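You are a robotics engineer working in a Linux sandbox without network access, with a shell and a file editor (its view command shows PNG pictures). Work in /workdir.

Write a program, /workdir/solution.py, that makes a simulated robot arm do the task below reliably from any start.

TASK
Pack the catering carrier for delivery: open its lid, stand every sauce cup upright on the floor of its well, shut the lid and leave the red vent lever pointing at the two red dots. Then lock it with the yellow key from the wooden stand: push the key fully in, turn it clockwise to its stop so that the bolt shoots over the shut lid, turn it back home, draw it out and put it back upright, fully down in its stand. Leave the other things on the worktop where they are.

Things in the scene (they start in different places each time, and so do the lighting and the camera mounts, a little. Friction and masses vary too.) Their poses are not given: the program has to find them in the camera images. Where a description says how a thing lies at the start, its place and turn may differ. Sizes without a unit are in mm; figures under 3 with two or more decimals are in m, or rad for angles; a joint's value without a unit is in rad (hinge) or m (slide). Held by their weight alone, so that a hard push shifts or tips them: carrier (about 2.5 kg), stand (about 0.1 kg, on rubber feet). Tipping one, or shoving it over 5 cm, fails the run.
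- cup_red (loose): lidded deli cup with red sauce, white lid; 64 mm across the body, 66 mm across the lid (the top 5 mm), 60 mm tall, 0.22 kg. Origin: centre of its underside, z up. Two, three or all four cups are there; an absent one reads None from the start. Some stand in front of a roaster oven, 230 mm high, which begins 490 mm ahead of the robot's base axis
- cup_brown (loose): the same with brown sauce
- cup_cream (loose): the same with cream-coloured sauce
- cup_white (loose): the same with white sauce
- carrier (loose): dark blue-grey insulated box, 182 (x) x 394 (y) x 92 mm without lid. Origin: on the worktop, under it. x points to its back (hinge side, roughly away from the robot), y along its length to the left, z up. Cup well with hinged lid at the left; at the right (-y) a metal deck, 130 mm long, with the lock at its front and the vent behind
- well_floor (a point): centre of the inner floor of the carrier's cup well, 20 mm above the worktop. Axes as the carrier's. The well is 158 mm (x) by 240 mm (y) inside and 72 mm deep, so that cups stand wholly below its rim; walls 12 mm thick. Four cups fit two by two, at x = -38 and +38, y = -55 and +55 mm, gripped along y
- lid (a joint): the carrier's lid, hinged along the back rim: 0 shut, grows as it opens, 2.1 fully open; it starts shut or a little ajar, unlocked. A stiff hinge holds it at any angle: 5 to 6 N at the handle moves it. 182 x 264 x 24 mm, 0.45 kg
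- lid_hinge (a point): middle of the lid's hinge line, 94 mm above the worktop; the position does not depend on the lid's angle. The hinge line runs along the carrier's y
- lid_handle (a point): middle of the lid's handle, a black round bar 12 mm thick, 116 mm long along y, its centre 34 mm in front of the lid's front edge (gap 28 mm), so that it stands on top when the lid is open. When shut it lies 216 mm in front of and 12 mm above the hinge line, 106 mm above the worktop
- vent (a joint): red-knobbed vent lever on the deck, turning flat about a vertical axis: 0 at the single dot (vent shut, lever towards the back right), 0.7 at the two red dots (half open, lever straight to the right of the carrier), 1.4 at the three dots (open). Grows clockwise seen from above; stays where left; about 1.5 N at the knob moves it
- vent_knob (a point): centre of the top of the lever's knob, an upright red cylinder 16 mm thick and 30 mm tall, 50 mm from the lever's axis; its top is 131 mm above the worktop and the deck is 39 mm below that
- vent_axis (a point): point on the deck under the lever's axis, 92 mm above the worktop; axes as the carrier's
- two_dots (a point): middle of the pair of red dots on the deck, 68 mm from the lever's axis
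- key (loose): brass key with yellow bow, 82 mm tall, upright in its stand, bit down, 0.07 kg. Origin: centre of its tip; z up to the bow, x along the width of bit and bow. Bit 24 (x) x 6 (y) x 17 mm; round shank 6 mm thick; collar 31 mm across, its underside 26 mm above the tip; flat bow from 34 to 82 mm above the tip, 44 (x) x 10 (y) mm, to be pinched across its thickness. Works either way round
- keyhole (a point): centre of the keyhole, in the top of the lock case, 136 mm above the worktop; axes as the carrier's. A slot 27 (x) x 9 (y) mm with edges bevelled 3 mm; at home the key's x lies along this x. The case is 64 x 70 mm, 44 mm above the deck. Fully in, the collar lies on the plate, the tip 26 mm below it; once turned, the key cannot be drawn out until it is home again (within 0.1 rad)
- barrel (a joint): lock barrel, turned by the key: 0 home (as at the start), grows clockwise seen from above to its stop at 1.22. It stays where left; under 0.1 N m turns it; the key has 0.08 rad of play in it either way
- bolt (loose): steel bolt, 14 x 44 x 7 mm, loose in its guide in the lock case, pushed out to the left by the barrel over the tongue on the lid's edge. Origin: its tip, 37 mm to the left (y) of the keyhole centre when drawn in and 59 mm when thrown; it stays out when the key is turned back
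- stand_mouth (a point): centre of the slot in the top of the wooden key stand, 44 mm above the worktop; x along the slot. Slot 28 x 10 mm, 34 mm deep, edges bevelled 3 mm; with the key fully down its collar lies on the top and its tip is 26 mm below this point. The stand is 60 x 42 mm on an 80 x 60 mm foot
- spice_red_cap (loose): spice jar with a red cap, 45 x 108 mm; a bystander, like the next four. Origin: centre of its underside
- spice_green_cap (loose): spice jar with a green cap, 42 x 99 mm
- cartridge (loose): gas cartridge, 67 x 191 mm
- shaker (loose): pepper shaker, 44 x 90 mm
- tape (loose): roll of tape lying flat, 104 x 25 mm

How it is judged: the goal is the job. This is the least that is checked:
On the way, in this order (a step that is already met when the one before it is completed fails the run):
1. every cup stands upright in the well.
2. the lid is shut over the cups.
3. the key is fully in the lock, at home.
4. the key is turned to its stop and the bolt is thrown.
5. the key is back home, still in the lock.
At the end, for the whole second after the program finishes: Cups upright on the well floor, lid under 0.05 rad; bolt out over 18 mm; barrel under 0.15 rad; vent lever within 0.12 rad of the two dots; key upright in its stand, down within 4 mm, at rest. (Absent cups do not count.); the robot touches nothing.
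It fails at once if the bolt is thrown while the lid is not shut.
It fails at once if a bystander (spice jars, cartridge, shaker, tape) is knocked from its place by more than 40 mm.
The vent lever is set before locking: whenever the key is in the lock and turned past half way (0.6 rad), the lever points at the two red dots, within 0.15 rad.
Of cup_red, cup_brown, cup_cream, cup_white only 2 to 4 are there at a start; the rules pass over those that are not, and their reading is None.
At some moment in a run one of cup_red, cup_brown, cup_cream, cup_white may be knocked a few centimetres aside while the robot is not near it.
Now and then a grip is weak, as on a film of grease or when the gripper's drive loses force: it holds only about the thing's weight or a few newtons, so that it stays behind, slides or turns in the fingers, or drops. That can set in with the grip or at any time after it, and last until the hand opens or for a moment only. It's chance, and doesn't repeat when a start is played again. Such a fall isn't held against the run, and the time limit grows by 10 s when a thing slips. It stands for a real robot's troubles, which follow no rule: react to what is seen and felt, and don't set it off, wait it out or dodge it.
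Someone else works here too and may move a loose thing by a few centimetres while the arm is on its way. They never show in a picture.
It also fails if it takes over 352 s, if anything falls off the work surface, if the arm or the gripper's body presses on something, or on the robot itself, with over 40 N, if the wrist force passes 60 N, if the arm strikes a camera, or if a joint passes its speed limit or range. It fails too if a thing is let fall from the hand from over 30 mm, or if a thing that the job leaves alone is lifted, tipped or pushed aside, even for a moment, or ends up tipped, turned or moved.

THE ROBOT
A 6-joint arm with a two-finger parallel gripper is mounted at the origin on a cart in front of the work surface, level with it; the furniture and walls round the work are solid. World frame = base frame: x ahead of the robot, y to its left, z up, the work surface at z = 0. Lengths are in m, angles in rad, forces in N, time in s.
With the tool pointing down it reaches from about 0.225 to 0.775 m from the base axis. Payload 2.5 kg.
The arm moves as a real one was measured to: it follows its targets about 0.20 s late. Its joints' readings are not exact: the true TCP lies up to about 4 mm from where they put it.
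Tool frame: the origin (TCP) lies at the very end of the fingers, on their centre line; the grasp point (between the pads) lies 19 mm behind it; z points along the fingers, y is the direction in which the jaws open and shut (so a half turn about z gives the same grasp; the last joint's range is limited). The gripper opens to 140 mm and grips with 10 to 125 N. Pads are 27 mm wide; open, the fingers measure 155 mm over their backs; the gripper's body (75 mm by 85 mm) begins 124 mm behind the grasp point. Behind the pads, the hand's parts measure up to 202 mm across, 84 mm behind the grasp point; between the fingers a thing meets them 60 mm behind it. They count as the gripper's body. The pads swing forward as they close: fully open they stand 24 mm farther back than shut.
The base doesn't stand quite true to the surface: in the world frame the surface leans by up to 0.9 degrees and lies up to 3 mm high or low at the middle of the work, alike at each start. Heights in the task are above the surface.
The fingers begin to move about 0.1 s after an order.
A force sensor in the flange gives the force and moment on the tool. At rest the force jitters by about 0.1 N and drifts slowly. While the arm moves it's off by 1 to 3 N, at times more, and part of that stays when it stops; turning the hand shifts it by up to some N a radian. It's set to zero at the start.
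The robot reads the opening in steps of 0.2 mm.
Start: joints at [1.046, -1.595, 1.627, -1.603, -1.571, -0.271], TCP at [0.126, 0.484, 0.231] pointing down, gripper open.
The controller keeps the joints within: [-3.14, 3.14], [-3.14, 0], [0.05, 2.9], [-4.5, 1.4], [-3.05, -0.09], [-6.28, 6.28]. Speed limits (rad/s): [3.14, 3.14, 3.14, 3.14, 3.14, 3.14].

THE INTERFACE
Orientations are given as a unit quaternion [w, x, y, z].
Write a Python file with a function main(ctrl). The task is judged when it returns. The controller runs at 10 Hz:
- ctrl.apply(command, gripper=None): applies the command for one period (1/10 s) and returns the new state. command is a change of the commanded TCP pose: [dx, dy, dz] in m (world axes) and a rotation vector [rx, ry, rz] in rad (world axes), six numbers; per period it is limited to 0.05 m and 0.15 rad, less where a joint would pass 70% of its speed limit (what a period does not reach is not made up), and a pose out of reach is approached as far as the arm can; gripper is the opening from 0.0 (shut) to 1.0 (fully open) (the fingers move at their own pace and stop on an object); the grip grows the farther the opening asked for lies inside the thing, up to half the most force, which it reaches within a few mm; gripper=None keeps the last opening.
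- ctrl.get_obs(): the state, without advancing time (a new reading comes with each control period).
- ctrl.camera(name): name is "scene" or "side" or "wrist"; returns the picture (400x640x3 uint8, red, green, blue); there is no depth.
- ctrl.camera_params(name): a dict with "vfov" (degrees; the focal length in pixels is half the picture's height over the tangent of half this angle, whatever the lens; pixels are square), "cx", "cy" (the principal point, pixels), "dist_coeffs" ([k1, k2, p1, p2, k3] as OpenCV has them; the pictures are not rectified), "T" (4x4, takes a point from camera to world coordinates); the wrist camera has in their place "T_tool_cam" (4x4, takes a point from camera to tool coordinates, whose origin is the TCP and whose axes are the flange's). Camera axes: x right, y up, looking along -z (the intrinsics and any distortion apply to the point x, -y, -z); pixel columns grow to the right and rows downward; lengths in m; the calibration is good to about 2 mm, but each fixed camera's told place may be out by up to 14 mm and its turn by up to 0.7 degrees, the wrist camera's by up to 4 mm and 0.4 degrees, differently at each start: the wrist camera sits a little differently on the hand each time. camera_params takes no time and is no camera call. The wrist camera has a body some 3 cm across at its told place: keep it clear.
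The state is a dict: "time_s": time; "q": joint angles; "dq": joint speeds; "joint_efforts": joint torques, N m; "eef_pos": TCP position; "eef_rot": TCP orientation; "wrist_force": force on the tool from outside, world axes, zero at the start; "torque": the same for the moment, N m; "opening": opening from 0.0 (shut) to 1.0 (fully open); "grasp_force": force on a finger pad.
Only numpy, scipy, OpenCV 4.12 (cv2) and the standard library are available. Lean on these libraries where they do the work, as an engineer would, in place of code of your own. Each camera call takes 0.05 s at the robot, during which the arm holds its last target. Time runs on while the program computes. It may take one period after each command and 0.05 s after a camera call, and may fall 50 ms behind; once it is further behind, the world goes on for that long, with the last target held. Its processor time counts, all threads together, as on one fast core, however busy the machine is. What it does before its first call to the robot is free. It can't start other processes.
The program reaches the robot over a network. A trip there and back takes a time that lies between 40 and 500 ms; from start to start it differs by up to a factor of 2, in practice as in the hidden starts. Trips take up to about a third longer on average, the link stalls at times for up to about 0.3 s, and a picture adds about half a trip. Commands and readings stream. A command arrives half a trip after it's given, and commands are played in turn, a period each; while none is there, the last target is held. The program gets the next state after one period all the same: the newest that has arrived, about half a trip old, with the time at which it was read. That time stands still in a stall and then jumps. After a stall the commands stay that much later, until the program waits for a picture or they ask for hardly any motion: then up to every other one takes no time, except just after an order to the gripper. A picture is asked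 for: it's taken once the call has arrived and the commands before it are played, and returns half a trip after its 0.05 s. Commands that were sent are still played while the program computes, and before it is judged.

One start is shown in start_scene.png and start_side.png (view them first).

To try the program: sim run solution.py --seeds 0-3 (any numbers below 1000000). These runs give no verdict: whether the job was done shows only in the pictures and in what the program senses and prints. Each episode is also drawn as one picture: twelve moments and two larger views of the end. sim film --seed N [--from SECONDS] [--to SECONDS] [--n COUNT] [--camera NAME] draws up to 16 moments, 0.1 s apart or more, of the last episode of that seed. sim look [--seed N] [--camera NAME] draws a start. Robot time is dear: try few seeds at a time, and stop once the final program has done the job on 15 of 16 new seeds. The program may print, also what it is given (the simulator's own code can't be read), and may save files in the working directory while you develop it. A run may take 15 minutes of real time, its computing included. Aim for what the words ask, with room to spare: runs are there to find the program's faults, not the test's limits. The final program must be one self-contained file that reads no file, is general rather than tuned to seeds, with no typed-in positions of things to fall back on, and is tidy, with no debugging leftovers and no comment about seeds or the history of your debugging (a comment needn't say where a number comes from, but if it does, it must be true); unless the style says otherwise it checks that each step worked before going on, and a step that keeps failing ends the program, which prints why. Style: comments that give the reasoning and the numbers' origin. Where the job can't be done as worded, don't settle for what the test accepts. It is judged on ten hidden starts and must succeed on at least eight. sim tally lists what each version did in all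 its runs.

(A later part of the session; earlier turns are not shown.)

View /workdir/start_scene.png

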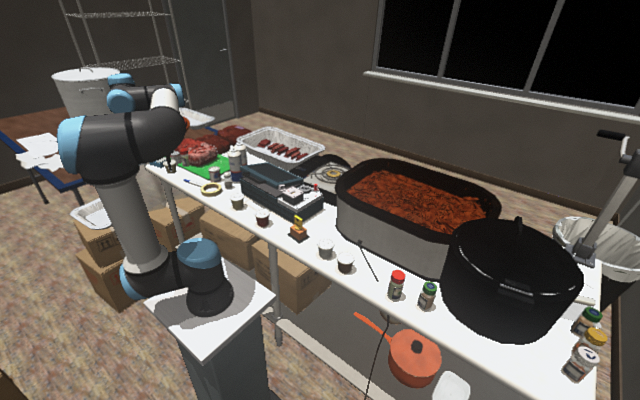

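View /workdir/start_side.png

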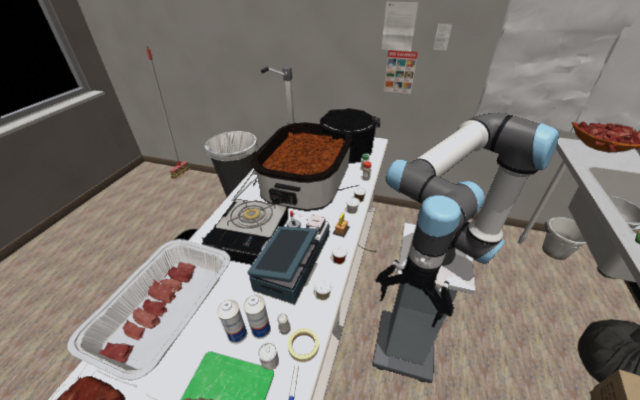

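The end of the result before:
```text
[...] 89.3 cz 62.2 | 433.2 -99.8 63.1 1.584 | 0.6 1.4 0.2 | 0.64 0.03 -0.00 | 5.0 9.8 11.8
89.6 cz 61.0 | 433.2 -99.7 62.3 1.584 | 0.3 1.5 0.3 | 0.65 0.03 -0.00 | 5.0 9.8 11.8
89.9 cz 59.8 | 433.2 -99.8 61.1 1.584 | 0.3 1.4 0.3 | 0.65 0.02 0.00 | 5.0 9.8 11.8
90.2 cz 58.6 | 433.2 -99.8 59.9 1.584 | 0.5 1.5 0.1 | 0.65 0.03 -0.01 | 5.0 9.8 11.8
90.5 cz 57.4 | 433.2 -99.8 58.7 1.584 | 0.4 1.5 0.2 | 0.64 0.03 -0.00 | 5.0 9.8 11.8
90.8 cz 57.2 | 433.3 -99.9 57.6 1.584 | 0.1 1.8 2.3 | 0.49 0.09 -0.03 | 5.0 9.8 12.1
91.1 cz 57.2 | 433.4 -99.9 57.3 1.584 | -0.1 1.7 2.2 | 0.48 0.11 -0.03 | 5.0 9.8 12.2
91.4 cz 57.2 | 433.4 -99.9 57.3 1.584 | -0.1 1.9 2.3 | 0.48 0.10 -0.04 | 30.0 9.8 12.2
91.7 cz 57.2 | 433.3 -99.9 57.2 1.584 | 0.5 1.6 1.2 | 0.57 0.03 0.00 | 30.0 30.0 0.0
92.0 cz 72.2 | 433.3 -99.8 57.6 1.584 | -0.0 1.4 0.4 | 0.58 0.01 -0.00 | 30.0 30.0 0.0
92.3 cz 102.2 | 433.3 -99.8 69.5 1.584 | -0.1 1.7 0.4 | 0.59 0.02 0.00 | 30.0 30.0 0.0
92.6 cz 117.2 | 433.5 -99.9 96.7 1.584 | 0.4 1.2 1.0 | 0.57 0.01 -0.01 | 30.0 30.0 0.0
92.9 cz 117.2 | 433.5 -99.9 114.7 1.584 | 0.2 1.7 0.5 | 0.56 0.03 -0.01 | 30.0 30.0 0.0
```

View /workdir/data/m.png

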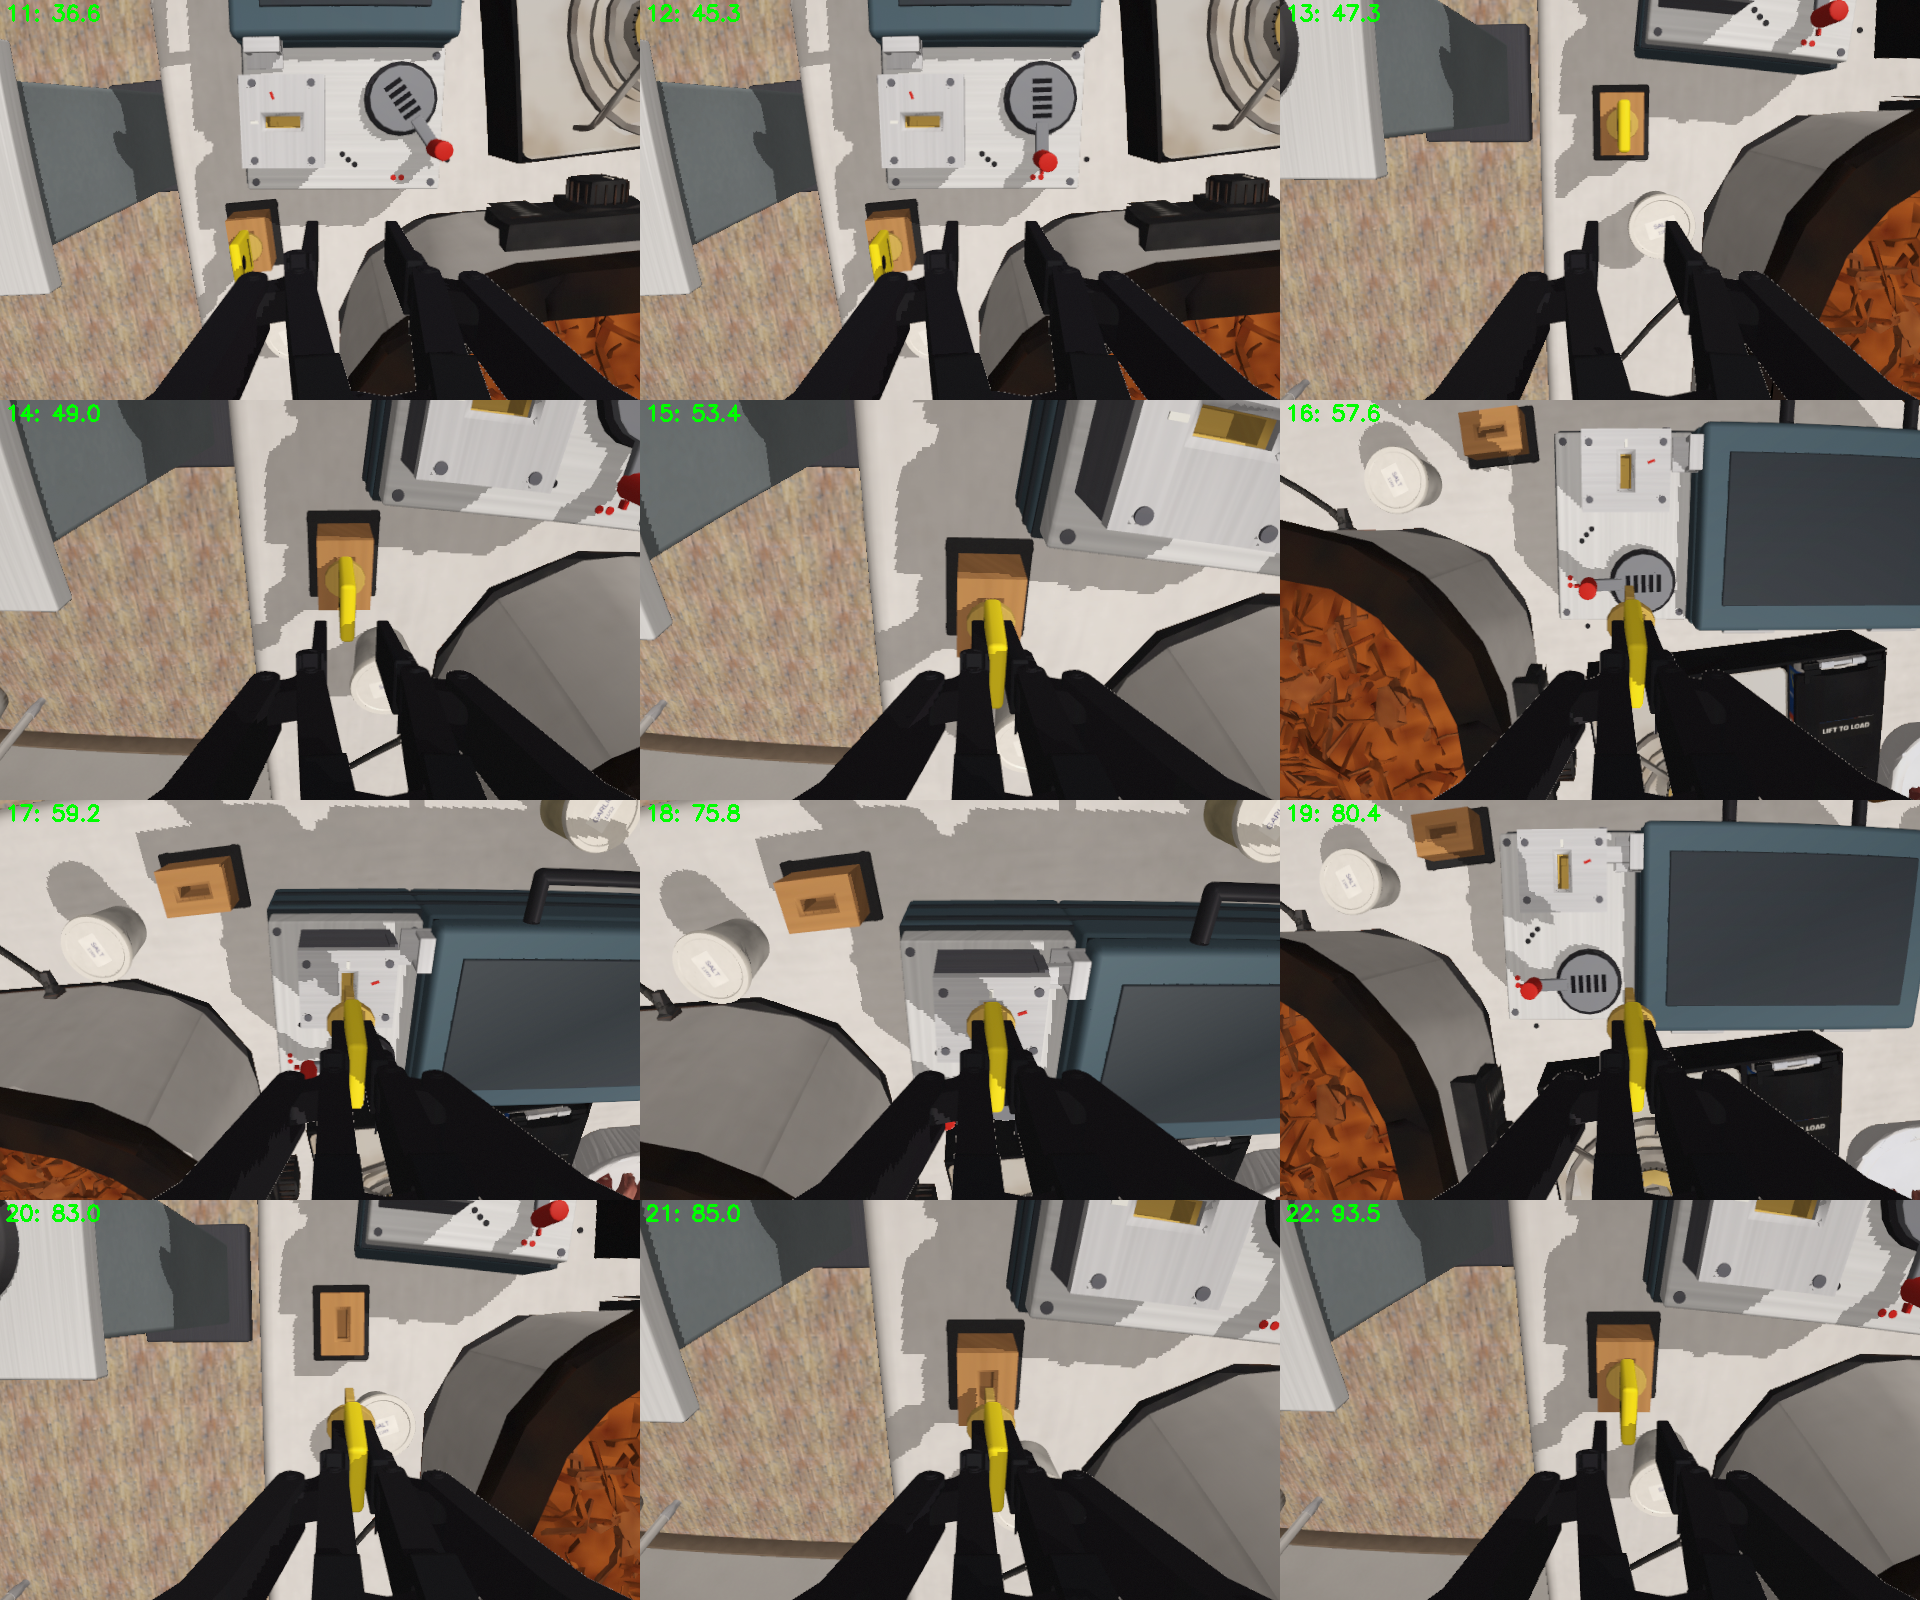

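```bash
cd /workdir; cat > dev/off.py <<'E'
import sys,pickle;sys.path.insert(0,'.');sys.dont_write_bytecode=True
from solution import *
np.set_printoptions(precision=3,suppress=True,linewidth=170)
def load(tag):
    d=pickle.load(open('data/%s.pkl'%tag,'rb'));L=Lens(d['par']['wrist'])
    V=[View(im,L,pose(o['eef_pos'],Rotation.from_quat(np.roll(o['eef_rot'],-1)).as_rotvec())) for n,im,o in d['shots']]
    for v,s in zip(V,d['shots']): v.t=s[2]['time_s'];v.o=s[2]
    C=search_carrier(V[0],V[0].camera[:3,3]+.03*X)
    C=calibrate(L,[(v,*find_marks(v,search_carrier(v,to_world(C,KEYHOLE)))) for v in V[1:5]],C)
    n=C[:3,2];table=pose(n@C[:3,3]/n[2]*Z,np.cross(Z,n))
    return d,V,C,table
def at(V,t): return min(V,key=lambda v:abs(v.t-t))
E
cat > dev/t5.py <<'E'
from off import *
out=[]
d,V,C,T=load('a_0')
for i,a,z in ((7,1.9,0),(7,1.9,-.004),(5,.235,.024),(6,.235,.024),(6,.235,.012)):
    v=V[i];out.append(v.rectify(v.image,to_world(C@lid_frame(a),grid(np.array([-.1,0,z]),.15,.15,.0005))))
    find_lid([v],C)
d,V,C,T=load('b_11');v=V[10];out.append(v.rectify(v.image,to_world(C@lid_frame(0),grid(np.array([-.1,0,.024]),.15,.15,.0005))))
find_lid([V[9]],C)
for o in out:
    o[:]=255*(o/255)**.6
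    for x in (-222,-210,-182,-170,-156,-26,-12): o[int((x+250)*2),::6]=(255,0,0)
    for y in (52,64,110,120,132):
        for s in (-1,1): o[::6,300+2*s*y]=(255,0,0)
cv2.imwrite('data/m.png',np.vstack([np.hstack(out[:3]),np.hstack(out[3:])])[...,::-1])
E
python3 dev/t5.py
```

View /workdir/data/m.png

```text
DBG calib [  1.4  -0.8   1.4   1.7  -1.6  -5.7  -3.1   0.   -0.8   0.4  -7.9 -11.9  -9.8] 0.18059126661127972
DBG lid 1.899999999999999 0.48940256 0.46361685
DBG lid 1.899999999999999 0.48940256 0.46361685
DBG lid 0.23999999999999982 0.6288448 0.55874985
DBG lid 0.23499999999999988 0.5516364 0.36184514
DBG lid 0.23499999999999988 0.5516364 0.36184514
DBG calib [  2.    0.4  -0.5   2.    7.8  -1.5  -4.8  -1.9  -3.5   1.4  -4.6 -12.7   1.1] 0.13197826606197116
DBG lid 0.05499999999999994 0.5586061 0.4373762
```

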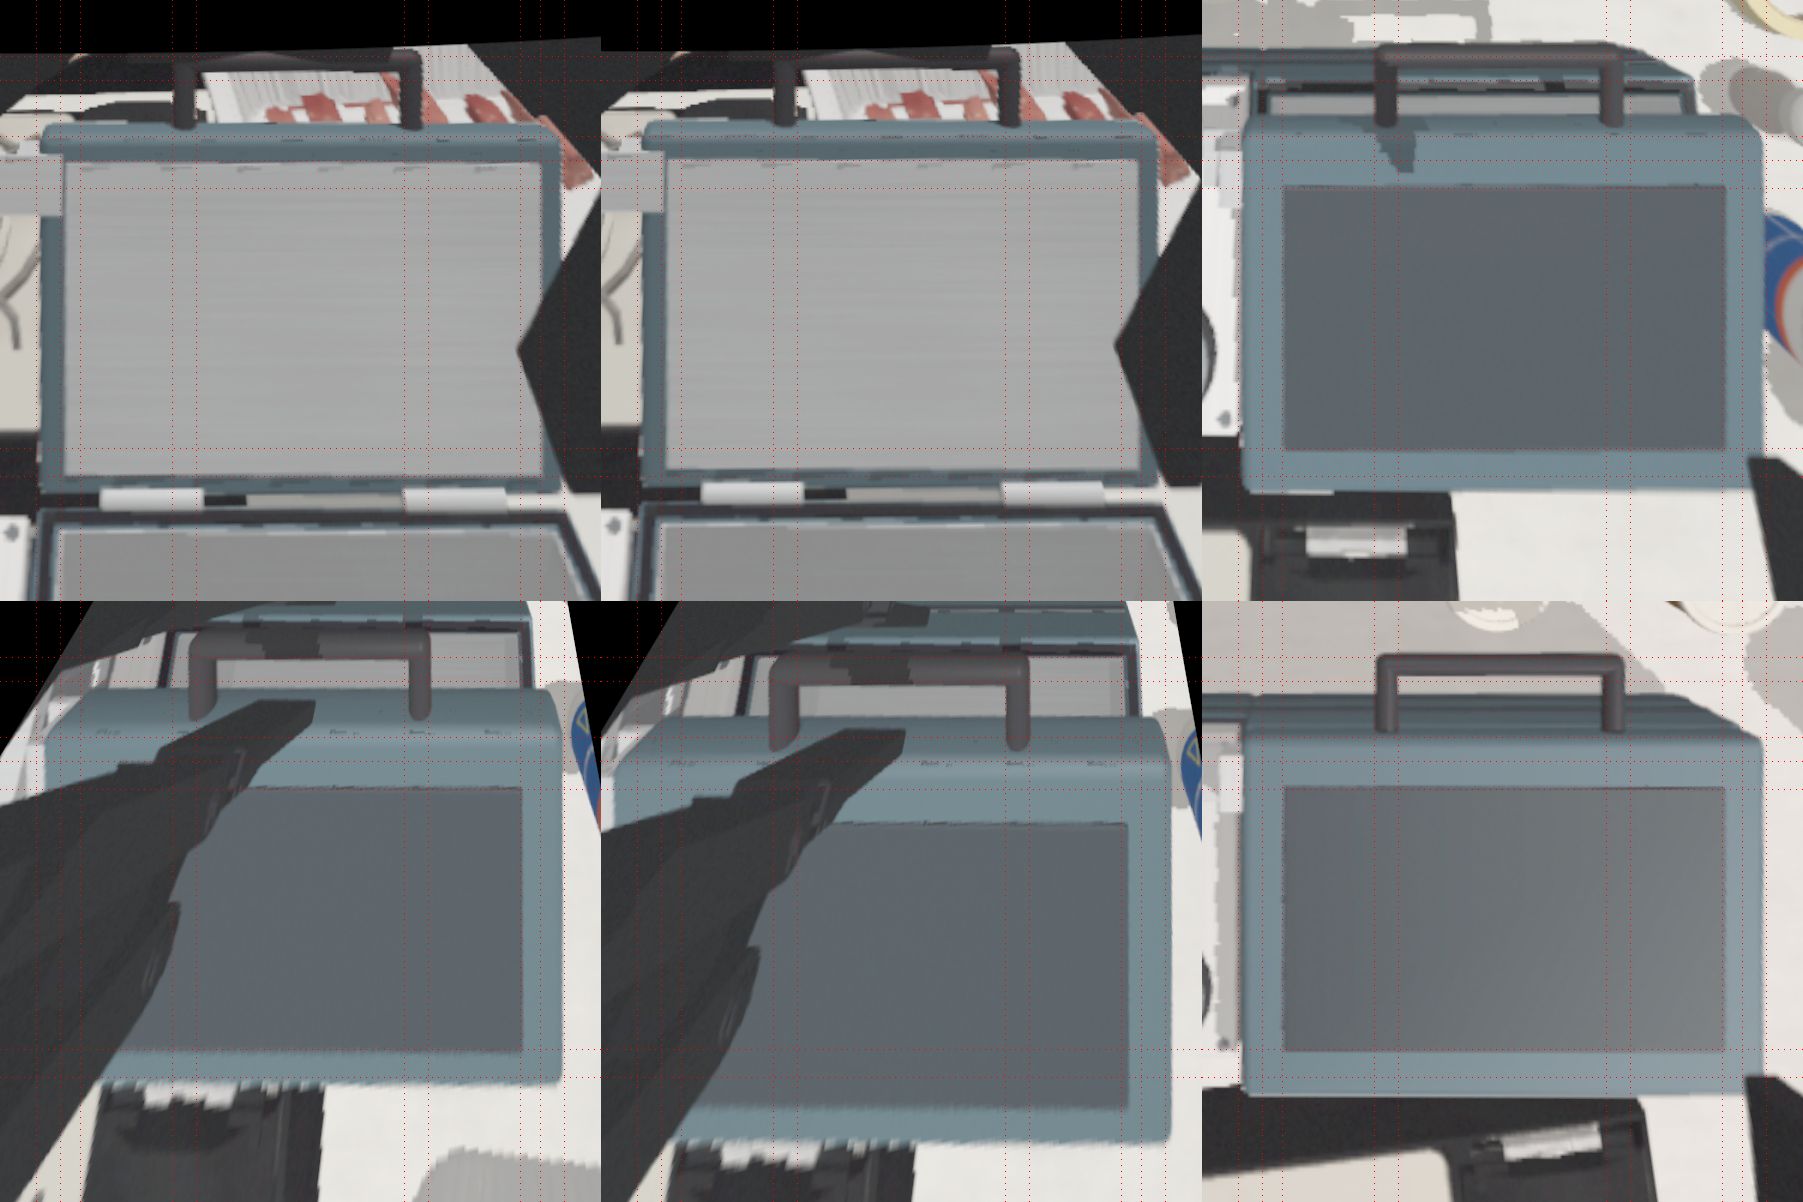

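```bash
cd /workdir; cat > dev/ed1.py <<'E'
s=open('solution.py').read()
def between(a,b,new):
    global s
    i=s.index(a);j=s.index(b,i);s=s[:i]+new+s[j:]
def rep(a,b):
    global s
    assert s.count(a)==1,a;s=s.replace(a,b)
rep("STAND_BLOCK, STAND_FOOT =","COLLAR, BIT = cylinder(15.5, 26, 28), box(24, 6, 0, 17)\nSTAND_BLOCK, STAND_FOOT =")
rep("KNOB = cylinder(8, 9, 39)  # above the deck\n","KNOB = cylinder(8, 9, 39)  # above the deck\nWELL_MOUTH = WELL + box(162, 244, 72, 72)  # the bright lining, its upper edge included\n")
between("def find_vent(","def find_vent(",'''def key_in_place(view, key):
    """Whether both ends of the bow's outline are within 2 px (1 to 2 mm) of the pose `key`."""
    points = to_world(key, outline(view, key, BOW))
    by_row = np.argsort(view.project(points)[:, 1])
    off = view.probe(edge_distance(view.mask("yellow")), points)
    print('DBG in place', np.median(off[by_row[:5]]), np.median(off[by_row[-5:]]))
    return all(abs(np.median(off[end])) < 2 for end in (by_row[:5], by_row[-5:]))


def fit_held_key(view, key):
    """Pose of a key that has slid or swung between the pads from the pose `key`, or None."""
    warm = edge_distance(view.mask("warm"))
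    parts = [(BOW, edge_distance(view.mask("yellow"))), (COLLAR, warm), (BIT, warm)]
    best, found = 0.4, None
    for drop, swing in ((0, 0), (12 * MM, 0), (24 * MM, 0), (6 * MM, -0.3), (6 * MM, 0.3)):
        def place(v):
            return (key @ pose((v[0], 0, BOW_CENTRE + v[1] - drop), (swing + v[2]) * Y)
                    @ pose(-BOW_CENTRE * Z))

        v, share = fit_outlines(view, parts, place, [MM, MM, 0.02])
        print('DBG held key', np.round((v + [0, -drop, swing]) * 1e3, 1), share)
        if share > best:
            best, found = share, place(v)
    return found


def well_in_place(view, carrier):
    """Whether the well's dark rim is where `carrier` puts it; hand and cup hide a part."""
    parts = [(WELL_MOUTH, edge_distance(1 - view.mask("black")))]
    v, share = fit_outlines(view, parts, lambda u: slid(carrier, np.r_[u, 0]), [MM, MM])
    print('DBG well', np.round(v * 1e3, 1), share)
    return share > 0.3 and np.hypot(*v) < 3 * MM


''')
rep("STAND_HEIGHT = 44 * MM\n","BOW_CENTRE = 58 * MM  # above the tip\nSTAND_HEIGHT = 44 * MM\n")
between("def find_lid(","# ------------------------------------------------------------------------------"+"--- arm",'''def find_lid(view, carrier):
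    """The lid's angle, or None: the one at which its handle and its panels' edges show best."""
    angles = np.arange(-0.06, 2.16, 0.005)
    frames = np.array([carrier @ lid_frame(a) for a in angles])
    eye = view.camera[:3, 3]

    def line(start, end):  # in mm on the lid; one row of world points for each angle
        local = np.linspace(start, end, 24) * MM
        return local @ frames[:, :3, :3].transpose(0, 2, 1) + frames[:, None, :3, 3]

    def contrast(inner, outer):
        a, b = view.rectify(view.log, inner), view.rectify(view.log, outer)
        return (b - a) * (np.minimum(a, b) > 2.9)  # no pixel is below log(20)

    score = np.zeros(len(angles))
    # Both faces of the lid carry a grey panel in a blue frame.
    for front, back, half, z, facing in ((-157, -25, 110, 24.5, 1), (-169, -13, 119, -1, -1)):
        visible = facing * (((eye - frames[:, :3, 3]) * frames[:, :3, 2]).sum(1) - z * MM) > 0
        for start, end, out in (((front, -half, z), (front, half, z), -X),
                                ((front, -half, z), (back, -half, z), -Y),
                                ((front, half, z), (back, half, z), Y)):
            step = contrast(*(line(start + d * out, end + d * out) for d in (-1.5, 1.5)))
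            score += visible * np.tanh((step[..., 2] - step[..., 0]) / 0.2).mean(1)
    # The handle's bar and struts are 6 mm in radius, and may be seen against anything.
    for start, end in (((-216, -50), (-216, 50)), ((-208, -57), (-188, -57)),
                       ((-208, 57), (-188, 57))):
        axis = line((*start, 12), (*end, 12))
        across = np.cross(axis - eye, axis[:, -1:] - axis[:, :1])
        across *= MM / np.linalg.norm(across, axis=-1, keepdims=True)
        for side in (across, -across):
            step = np.linalg.norm(contrast(axis + 4.5 * side, axis + 7 * side), axis=-1)
            score += 0.5 * (step / (step + 0.25)).mean(1)
    i = np.argmax(score); print('DBG lid %.3f %.2f %.2f %.2f' % (angles[i], score[i], score[np.abs(angles - angles[i]) > .04].max(), score[np.abs(angles - angles[i]) > .2].max()))
    return angles[np.argmax(score)] if score.max() > 2.0 else None


''')
between("    def grip(self","    @property\n    def holding",'''    def grip(self, width, force):
        """Close on a thing `width` wide with about `force` N. True if it is firmly held.

        The grip is kept moderate, so that a jammed thing slides before the wrist is overloaded.
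        """
        self.jaws = width - (force + 5) / 11 * MM  # measured: 11 N per mm, less 5 N
        for _ in range(25):
            self.hold(1)
            if self.holding or self.gap < self.jaws + 0.5 * MM:
                break
        self.hold(2)
        if self.obs["grasp_force"] < 0.7 * force:
            self.jaws -= 1.5 * MM
            self.hold(7)
        print('DBG grip', self.jaws, self.gap, self.obs["grasp_force"])
        return self.obs["grasp_force"] > 0.6 * force and abs(self.gap - width) < 5 * MM

''')
rep("hand(59 * MM * Z, 0, 0.3)","hand(BOW_CENTRE * Z, 0, 0.3)")
rep("        self.cups = []  # those still to be packed\n","        self.cups = []  # world positions of those still on the worktop\n        self.key_grasp = self.KEY_GRASP  # the tool's pose in the frame of the key it holds\n")
rep("hand((-0.07, -0.01 + offset, 0.36), lean=0.25)","hand((-0.07, -0.01 + offset, 0.36), lean=0.35)")
rep("find_lid([view], self.carrier)","find_lid(view, self.carrier)")
rep("        self.travel(goal","        self.travel(goal") if 0 else None
rep('''    # ---- lid
''','''    def inspect_deck(self, yaw=np.pi):
        """Look at the deck from above the roaster's height; returns the view."""
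        for offset in (0.0, 0.03, -0.03):
            self.travel(self.deck_view(yaw) @ pose((-0.03, offset, -0.04)), 0.2)
            view = self.arm.look()
            if self.update_carrier(view):
                return view
        raise Failure("the carrier's deck is not in sight")

    # ---- lid
''')
rep('''        arm.look()
        zero = arm.hold(2)
        if not arm.feel(grasp, 0.04, 8, zero) and arm.grip(12 * MM, 25):
''','''        angle = find_lid(arm.look(), self.carrier)
        if angle is None or abs(angle - self.lid) > 0.04:
            self.say("the handle is not where it was")
            return
        zero = arm.hold(1)
        if not arm.feel(grasp, 0.035, 8, zero) and arm.grip(12 * MM, 20):
''')
between("    def survey(self)","    def on_cup(",'''    def survey(self):
        """Look along the strip of worktop between its front edge and the carrier and roaster."""
        self.cups = []
        self.arm.jaws = STROKE
        stations = (0.28, 0.02, -0.22)
        for y in stations if self.arm.target[1, 3] > 0 else stations[::-1]:
            self.travel(hand((0.45, y, 0.26)), 0.25)
            view = self.arm.look()
            self.note_cups(find_cups(view, self.table, np.array([0.44, y, 0]), 0.11, 0.21))
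            if y == stations[1]:
                self.update_stand(view, np.array([0.44, y]), 0.1, 0.22)
        if self.stand is None:
            raise Failure("the key stand is not in sight")

    def update_stand(self, view, centre, half_x, half_y):
        found = find_stand(view, self.table, centre, half_x, half_y)
        if found is not None:
            self.stand = found
        return found is not None

    def in_carrier(self, point):
        return np.all(np.abs(to_local(self.carrier, point)[:2]) < (91 * MM, 197 * MM))

    def note_cups(self, seen):
        for cup in seen:
            if not self.in_carrier(cup):
                self.cups = apart_from(self.cups, cup) + [cup]

    def room(self, tool, cups):
        """Least distance between the hand, opened for a cup, and the things round it."""
        points = to_world(tool, hand_points(self.CUP_JAWS))
        room = [box_clearance(points, np.eye(4), *ROASTER),
                box_clearance(points, self.stand, (-30, -21, 0), (30, 21, 100))]
        room += [box_clearance(points, self.carrier, *part) for part in CARRIER_PARTS]
        for cup in cups:
            p = points - cup
            beside = np.hypot(p[:, 0], p[:, 1]) - CUP_RADIUS
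            room.append(np.maximum(beside, p[:, 2] - CUP_HEIGHT).min())
        return min(room)

    def cup_grasp(self, cup, others):
        """The turn and lean of the hand that leave it room round a cup, plain ones preferred."""
        def merit(choice):
            room = min(self.room(self.on_cup(cup, *choice), others), 15 * MM)
            return room - 2 * MM * abs(choice[0] - np.pi) - 5 * MM * choice[1]

        yaws = np.pi + np.arange(-8, 9) * np.pi / 16
        best = max(itertools.product(yaws, (0, 0.15, 0.3)), key=merit)
        print('DBG grasp', best, merit(best))
        if self.room(self.on_cup(cup, *best), others) < -3 * MM:  # the shapes are generous
            raise Failure("there is no room for the hand round a cup")
        return best

''')
between("    def pick_cup(self","    # ---- vent",'''    def pick_cup(self, cup, packed):
        """Grip and lift the cup last seen at `cup`. Returns the hand's lean, or None."""
        arm = self.arm
        arm.jaws = STROKE
        x = cup[0] + 0.02 if cup[1] > 0.06 else min(cup[0] + 0.02, 0.445)  # clear of the roaster
        self.travel(hand((x, cup[1], cup[2] + 0.15)), 0.19)
        view = arm.look()
        seen = find_cups(view, self.table, to_local(self.table, cup), 0.09, 0.15)
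        seen = [c for c in seen if self.in_carrier(c) == self.in_carrier(cup)]
        self.cups = apart_from(self.cups, cup)
        self.note_cups(seen)
        if not seen:
            return None
        if np.linalg.norm(self.stand[:3, 3] - cup) < 0.17:
            self.update_stand(view, self.stand[:3, 3], 0.08, 0.08)
        cup = min(seen, key=lambda c: np.linalg.norm(c - cup))
        yaw, lean = self.cup_grasp(cup, apart_from(self.cups + packed, cup))
        arm.jaws = self.CUP_JAWS
        above = shifted(self.on_cup(cup, yaw, lean), 0.048 * Z)
        self.travel(above, cup[2] + 0.145)
        close = find_cups(arm.look(), self.table, to_local(self.table, cup), 6 * MM, 6 * MM)
        if not close:
            return None
        grasp = self.on_cup(close[0], yaw, lean)
        if not arm.feel(grasp, 0.05, 8, arm.hold(1)) and arm.grip(2 * CUP_RADIUS, 22):
            arm.move(shifted(grasp, (self.CARRY - cup[2]) * Z), speed=0.15)
            if self.cup_in_place(arm.look(), lean):
                self.cups = apart_from(self.cups, cup)
                return lean
            self.say("the cup slipped as it was lifted")
            self.slipped = True
            if not arm.holding:
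                return None
            arm.feel(grasp, 0.025, 2.5, arm.hold(2))
        arm.open(self.CUP_JAWS)
        arm.move(shifted(arm.target, 0.05 * Z), speed=0.12)
        return None

    def cup_in_place(self, view, lean):
        """Whether the cup still sits in the hand as it was gripped, to about 5 mm of slide."""
        cup = view.tool @ np.linalg.inv(self.on_cup(self.table[:3, 3], np.pi, lean)) @ self.table
        seen = find_cups(view, cup, np.zeros(3), 6 * MM, 6 * MM)
        return self.arm.holding and any(np.linalg.norm(c - cup[:3, 3]) < 2.5 * MM for c in seen)

    def place_cup(self, lean, slot):
        """Carry the lifted cup to a slot of the well and stand it there."""
        arm = self.arm

        def over(x, y, height):
            at = to_world(self.carrier, (x, y, height))
            return self.on_cup(at, yaw_of(self.carrier) + np.pi, lean)

        # Along the front of the carrier and straight in: not over the lock or a packed cup.
        start = to_local(self.carrier, arm.target[:3, 3])
        stops = [] if self.in_carrier(arm.target[:3, 3]) else [max(start[1], -0.2), slot[1]]
        arm.move(*[over(-0.145, y, self.CARRY) for y in stops], over(*slot[:2], self.CARRY),
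                 speed=0.22)
        for _ in range(self.TRIES):
            view = arm.look()
            if not arm.holding:
                self.say("the cup fell from the hand")
                self.slipped = True
                return
            if not well_in_place(view, self.carrier):
                self.inspect_deck()
                self.travel(over(*slot[:2], self.CARRY), 0.22)
                view = arm.look()
            zero = arm.hold(2)
            # Fast only as far as the cup cannot touch; one that has slid lands early.
            speed = 0.07 if self.cup_in_place(view, lean) else 0.02
            if not arm.feel(over(*slot[:2], slot[2] + 4 * MM), speed, 4, zero):
                arm.feel(over(*slot[:2], slot[2] - 2 * MM), 0.005, 1.5, zero)
            height = arm.tool[2, 3] - over(*slot)[2, 3]
            print('DBG placed', height)
            if height < CUP_HEIGHT - self.CUP_GRASP:  # no higher than sliding can account for
                arm.open(78 * MM)
                arm.move(shifted(arm.target, 0.07 * Z), speed=0.15)
                return
            self.say("the cup caught on something")
            arm.move(over(*slot[:2], self.CARRY), speed=0.1)
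        raise Failure("a cup does not go down into the well")

    def inspect_well(self):
        """World positions of the cups that stand on the well's floor."""
        arm = self.arm
        self.travel(self.carrier @ hand((0.03, 0.045, 0.2)), 0.16)
        arm.open(STROKE)
        view = arm.look()
        self.update_carrier(view)
        return find_cups(view, self.carrier, WELL, 0.05, 0.09)

    def free_slots(self, packed):
        """The slots with room for a cup and for the fingers beside it."""
        def free(at):
            tool = self.on_cup(at, yaw_of(self.carrier) + np.pi, 0)
            return (all(np.linalg.norm(at - c) > 2 * CUP_RADIUS + 3 * MM for c in packed)
                    and self.room(tool, packed) > -1 * MM)

        return [slot for slot in SLOTS if free(to_world(self.carrier, slot))]

    def pack_cups(self):
        def off_slot(cup):
            return min(np.linalg.norm(to_local(self.carrier, cup) - slot) for slot in SLOTS)

        self.survey()
        count, packed = len(self.cups), []
        for _ in range(12):
            if not self.cups:
                self.survey()
                if not self.cups:
                    break
            cup = max(self.cups, key=lambda c: c[1])
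            if packed and len(self.free_slots(packed)) < min(len(self.cups), 4 - len(packed)):
                cup = max(packed, key=off_slot)  # it fell into the well and is in the way
            slots = self.free_slots(apart_from(packed, cup))
            if not slots:
                raise Failure("there is no room left in the well")
            lean = self.pick_cup(cup, packed)
            if lean is None:
                continue
            y = to_local(self.carrier, cup)[1]
            self.place_cup(lean, min(slots, key=lambda s: (-s[0], abs(s[1] - y))))  # rear first
            packed = self.inspect_well()
            self.say(f"cups in the well: {len(packed)}")
        if self.cups:
            raise Failure("cups are left on the worktop")
        if len(packed) < (count if self.slipped else 2):
            raise Failure("a cup stands neither in the well nor on the worktop")

''')
rep("    CUP_JAWS = 84 * MM\n","    CARRY = 140 * MM  # a carried cup's underside: even a slid cup clears the key (100 mm)\n    CUP_JAWS = 84 * MM\n")
rep("        self.key_grasp = self.KEY","        self.slipped = False  # whether a cup has slipped, and so may have fallen over\n        self.key_grasp = self.KEY")
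rep("VENT_GOAL = 0.7\n",'''# Obstacles for the hand, as corners in mm: four walls of the well, the last with the deck; lock.
CARRIER_PARTS = [((-91, -197, 0), (-79, 197, 93)), ((79, -197, 0), (91, 197, 93)),
                 ((-91, 185, 0), (91, 197, 93)), ((-91, -197, 0), (91, -55, 93)),
                 ((-81, -167, 0), (-17, -97, 136))]
ROASTER = ((490, -700, 0), (900, -40, 235))  # in the world, squared off at its left end
VENT_GOAL = 0.7
''')
rep("class Job:",'''def apart_from(cups, cup):
    """The cups without the one that stands at `cup`."""
    return [c for c in cups if np.linalg.norm(c - cup) > 55 * MM]


class Job:''')
rep('''            self.travel(self.deck_view(np.pi / 2) @ pose(-0.03 * X), 0.19)
            view = arm.look()
            angle = find_vent(view, self.carrier) if self.update_carrier(view) else None
''','''            angle = find_vent(self.inspect_deck(np.pi / 2), self.carrier)
''')
between("    def take_key(self","    def run(self",'''    def stand_seat(self):
        """The key's pose when it is fully down in the stand."""
        return self.stand @ pose((STAND_HEIGHT - KEY_DEPTH) * Z)

    def lock_seat(self):
        """The key's pose when it is fully in the lock, at home."""
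        return self.carrier @ pose(KEYHOLE - KEY_DEPTH * Z, np.pi * Z)

    def with_key(self, seat, height=0.0, angle=0.0):
        """Tool pose that holds the key `height` above a seat, turned clockwise by `angle`."""
        return seat @ pose(height * Z, -angle * Z) @ self.key_grasp

    def inspect_stand(self):
        """Find the stand with the camera straight above it."""
        for offset in (-0.065, -0.11, -0.02):
            self.travel(hand(self.stand[:3, 3] + (0, offset, 0.25), np.pi / 2), 0.24)
            if self.update_stand(self.arm.look(), self.stand[:3, 3], 0.1, 0.1):
                return
        raise Failure("the key stand is not in sight")

    def grip_key(self, seat):
        """Take hold of the key where it sits in stand or lock. True if it is firmly held."""
        arm = self.arm
        self.key_grasp = self.KEY_GRASP
        arm.open(self.KEY_JAWS)
        above = self.with_key(seat, 0.06)
        self.travel(above, 0.2 if distance(arm.target, above) > 0.08 else 0)
        key = fit_key(arm.look(), seat)
        if key is None or arm.feel(self.with_key(key), 0.05, 6, arm.hold(1)):
            return False
        return arm.grip(10 * MM, 20)

    def draw_key(self):
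        """Draw the held key up out of its slot. False if it catches or stays behind."""
        arm = self.arm
        start, zero = arm.target, arm.hold(2)
        # Slowly while the bit could catch under the lock's plate and lift the carrier.
        if not arm.feel(shifted(start, 8 * MM * Z), 0.008, 6, zero):
            arm.move(shifted(start, 18 * MM * Z), speed=0.04)
            view = arm.look()
            if key_in_place(view, view.tool @ np.linalg.inv(self.key_grasp)):
                arm.move(shifted(start, 40 * MM * Z), speed=0.06)
                return True
        self.say("the key did not come along")
        arm.feel(start, 0.015, 3, zero)
        return False

    def track_key(self, view):
        """Measure how the key sits in the hand, if it has shifted."""
        arm = self.arm
        if arm.holding and key_in_place(view, view.tool @ np.linalg.inv(self.key_grasp)):
            return
        self.say("the key has shifted in the hand")
        back = arm.target
        arm.move(back @ pose(-0.05 * Y), speed=0.1)  # brass does not show against wood or keyhole
        view = arm.look()
        key = fit_held_key(view, view.tool @ np.linalg.inv(self.KEY_GRASP))
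        if key is None or not arm.holding:
            raise Failure("the key fell from the hand")
        self.key_grasp = np.linalg.inv(key) @ view.tool
        arm.move(back, speed=0.1)

    def push_key_in(self, seat):
        """Lower the key by feel until its collar is down. False, and out again, if it jams."""
        arm = self.arm
        arm.move(self.with_key(seat, KEY_DEPTH + 7 * MM), speed=0.06)
        arm.settle()
        zero = arm.hold(2)
        # Slowly through the mouth and onto the collar: the arm is stiff (9 N/mm) and stops late.
        for height, speed in ((KEY_DEPTH - 6 * MM, 0.008), (4 * MM, 0.02), (-4 * MM, 0.004)):
            if arm.feel(self.with_key(seat, height), speed, 1.5 if height < 0 else 4, zero):
                break
        view = arm.look()
        key = view.tool @ np.linalg.inv(self.key_grasp)
        print('DBG inserted', to_local(seat, key[:3, 3]) * 1e3, arm.wrench - zero)
        if to_local(seat, key[:3, 3])[2] < 6 * MM:
            # A weakly held key may instead have stopped on the mouth and slid up the pads.
            if key_in_place(view, key) or fit_key(view, seat) is not None:
                return True
        self.say("the key did not go in")
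        arm.move(self.with_key(seat, self.KEY_HOVER), speed=0.05)
        return False

    def insert_key(self, seat, relocate):
        """Put the held key into `seat()`; relocate(view) measures the seat anew."""
        arm = self.arm
        # Across the slot the pads centre the key; a miss can only be along it.
        for offset in (0, 0, 4, -4, 8, -8):
            self.travel(self.with_key(seat(), self.KEY_HOVER), 0.215)
            view = arm.look()
            self.track_key(view)
            relocate(view)
            if distance(arm.target, self.with_key(seat(), self.KEY_HOVER)) > 0.04:
                self.travel(self.with_key(seat(), self.KEY_HOVER), 0.215)
            if self.push_key_in(seat() @ pose(offset * MM * X)):
                return
        raise Failure("the key does not go into its slot")

    def relocate_lock(self, view):
        found = track_carrier(view, self.carrier, 4)
        if found is None:
            self.inspect_deck()
        else:  # the lock's four screws give its place well, its turn less so
            print('DBG lock', (to_world(found, KEYHOLE) - to_world(self.carrier, KEYHOLE)) * 1e3)
            self.carrier = shifted(self.carrier,
                                   to_world(found, KEYHOLE) - to_world(self.carrier, KEYHOLE))

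    def relocate_stand(self, view):
        found = find_stand(view, self.table, self.stand[:3, 3], 0.01, 0.01)
        if found is None or distance(found, self.stand) > 2 * MM:
            self.inspect_stand()

    def regrip_in_lock(self):
        for _ in range(self.TRIES):
            if self.grip_key(self.lock_seat()):
                return
        raise Failure("cannot take hold of the key in the lock")

    def turn_key(self, key, start, end):
        steps = np.linspace(start, end, int(abs(end - start) / 0.06) + 2)[1:]
        self.arm.move(*[self.with_key(key, angle=a) for a in steps], spin=0.7)
        self.arm.settle()

    def throw_bolt(self):
        """Turn the key to its stop and back home. True if the stop was felt where it belongs."""
        arm = self.arm
        key = arm.target @ np.linalg.inv(self.key_grasp)
        zero, gap = arm.hold(2), arm.gap
        stop, angle, reached = BARREL_STOP + KEY_PLAY, 0.0, None
        while reached is None and angle < stop + 0.2:
            angle += 0.04 if angle < stop - 0.08 else 0.01
            arm.step(self.with_key(key, angle=angle))
            # About the tool's axis, forces have next to no lever. Weak fingers are prised open.
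            torque = (zero - arm.wrench)[3:] @ arm.tool[:3, 2]
            if torque > 0.25 or arm.gap > gap + 1.2 * MM:
                reached = -turn_between(self.with_key(key), arm.tool)[2]
        print('DBG turned', angle, reached, torque, arm.gap - gap)
        self.turn_key(key, angle, -KEY_PLAY - 0.02)  # the barrel trails the key by the play
        self.turn_key(key, -KEY_PLAY - 0.02, 0)
        return reached is not None and reached > stop - 0.06

    def lock(self):
        arm = self.arm
        for _ in range(self.TRIES):
            arm.open(self.KEY_JAWS)
            self.inspect_stand()
            if self.grip_key(self.stand_seat()) and self.draw_key():
                break
        else:
            raise Failure("cannot take the key from its stand")
        self.insert_key(self.lock_seat, self.relocate_lock)
        self.say("key in the lock")
        if self.key_grasp is not self.KEY_GRASP:
            self.regrip_in_lock()
        for _ in range(self.TRIES):
            if self.throw_bolt():
                break
            self.regrip_in_lock()
        else:
            raise Failure("the key does not turn to its stop")
        self.say("bolt thrown, key back home")

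    def return_key(self):
        arm = self.arm
        for _ in range(self.TRIES):
            if self.draw_key():
                break
            self.regrip_in_lock()
            self.turn_key(self.lock_seat(), 0, -KEY_PLAY - 0.04)
            self.turn_key(self.lock_seat(), -KEY_PLAY - 0.04, 0)
        else:
            raise Failure("the key does not come out of the lock")
        self.insert_key(self.stand_seat, self.relocate_stand)
        arm.open(self.KEY_JAWS)
        arm.move(shifted(arm.target, 0.07 * Z), speed=0.1)
        if fit_key(arm.look(), self.stand_seat()) is None:
            raise Failure("the key does not sit in its stand")
        self.say("key back in its stand")

''')
rep('''        self.lock()
        self.say("done")''','''        self.lock()
        self.return_key()
        self.say("done")''')
open('solution.py','w').write(s)
E
python3 dev/ed1.py; cat > dev/t6.py <<'E'
from off import *
d,V,C,T=load('a_0')
for i in (5,6,7): find_lid(V[i],C)
for i in (13,17,21,25): well_in_place(V[i],C)
J=Job.__new__(Job);J.carrier=C;J.table=T;J.stand=pose((.43,0,0))
for s in SLOTS: print([J.room(J.on_cup(to_world(C,s),yaw_of(C)+np.pi,l),[to_world(C,o) for o in SLOTS if o is not s]) for l in (0,.3)])
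d,V,C,T=load('b_11')
for i in (8,9,10): find_lid(V[i],C)
import time
for i in range(15,22):
    k=V[i].tool@np.linalg.inv(pose(MM*Z)@Job.KEY_GRASP);key_in_place(V[i],k)
    if i in (16,19,20): t=time.time();fit_held_key(V[i],k);print(time.time()-t)
fit_key(V[18],C@pose(KEYHOLE-KEY_DEPTH*Z,np.pi*Z))
print(find_marks(V[17],C)[0])
for i in (20,21):find_stand(V[i],T,np.array([.434,-.0945]),.01,.01)
E
python3 dev/t6.py
```

```text
DBG calib [  1.4  -0.8   1.4   1.7  -1.6  -5.7  -3.1   0.   -0.8   0.4  -7.9 -11.9  -9.8] 0.18059126661127972
DBG lid 0.235 3.12 2.66 1.49
DBG lid 0.235 2.66 1.67 1.16
DBG lid 1.890 3.48 2.53 1.96
DBG well [-2.6  1.7] 0.6125
DBG well [-2.6  1.7] 0.5375
DBG well [-2.6  1.7] 0.575
DBG well [-2.6  1.7] 0.575
[np.float64(0.010999354473960811), np.float64(0.007093293218293412)]
[np.float64(0.01099935447396079), np.float64(0.007093293218293439)]
[np.float64(0.010999384254961664), np.float64(0.007093328319821124)]
[np.float64(0.010999384254961636), np.float64(0.00709332831982111)]
DBG calib [  2.    0.4  -0.5   2.    7.8  -1.5  -4.8  -1.9  -3.5   1.4  -4.6 -12.7   1.1] 0.13197826606197116
DBG lid 0.060 3.26 2.31 1.51
DBG lid 0.055 2.55 2.01 1.17
DBG lid 0.010 3.47 2.46 1.38
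DBG in place 1.316118877466467 0.5433674072649994
DBG in place 1.4911352401231768 0.5302971348002802
DBG held key [-1.1 -0.9 10.6] 0.5541666666666667
DBG held key [-1.1 -0.9 10.4] 0.5541666666666667
DBG held key [-1.1 -0.9 10.4] 0.5541666666666667
DBG held key [-1.1 -0.9 10.8] 0.5583333333333333
DBG held key [-1.1 -0.9 10.4] 0.5541666666666667
0.2631235122680664
DBG in place 1.3117011128002503 0.15873481020597952
DBG in place 3.843844403689957 -1.695692466058318
DBG in place 3.8376166693710956 -1.3174332821653645
DBG held key [-1.1  2.1 13.7] 0.5708333333333333
DBG held key [-1.1  2.1 13.8] 0.5708333333333333
DBG held key [-1.1  2.1 13.8] 0.5708333333333333
DBG held key [-1.1  2.1 14. ] 0.5708333333333333
DBG held key [-1.1  2.1 13.3] 0.5708333333333333
0.21425461769104004
DBG in place 3.8376166693711804 -1.3178968861415925
DBG held key [-1.1  2.  24.6] 0.5875
DBG held key [-1.1  2.  24.5] 0.5875
DBG held key [-1.1  2.  24.6] 0.5875
DBG held key [-1.1  2.  24.9] 0.5875
DBG held key [-1.1  2.  23.8] 0.5875
0.2779214382171631
DBG in place 3.837616669371152 -1.3174332821654335
DBG key [-1.1 -1.6 73.8] 0.7125
[[-0.071 -0.161  0.137]
 [-0.071 -0.103  0.137]
 [-0.027 -0.161  0.137]
 [-0.027 -0.103  0.137]
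 [-0.079 -0.186  0.092]
 [ 0.048 -0.182  0.092]]
DBG stand [433.9 -94.5   1.3] 1.588 0.9257559776306152 0.9875
DBG stand [433.3 -94.3   1.3] 1.593 0.7123858332633972 0.71875
```

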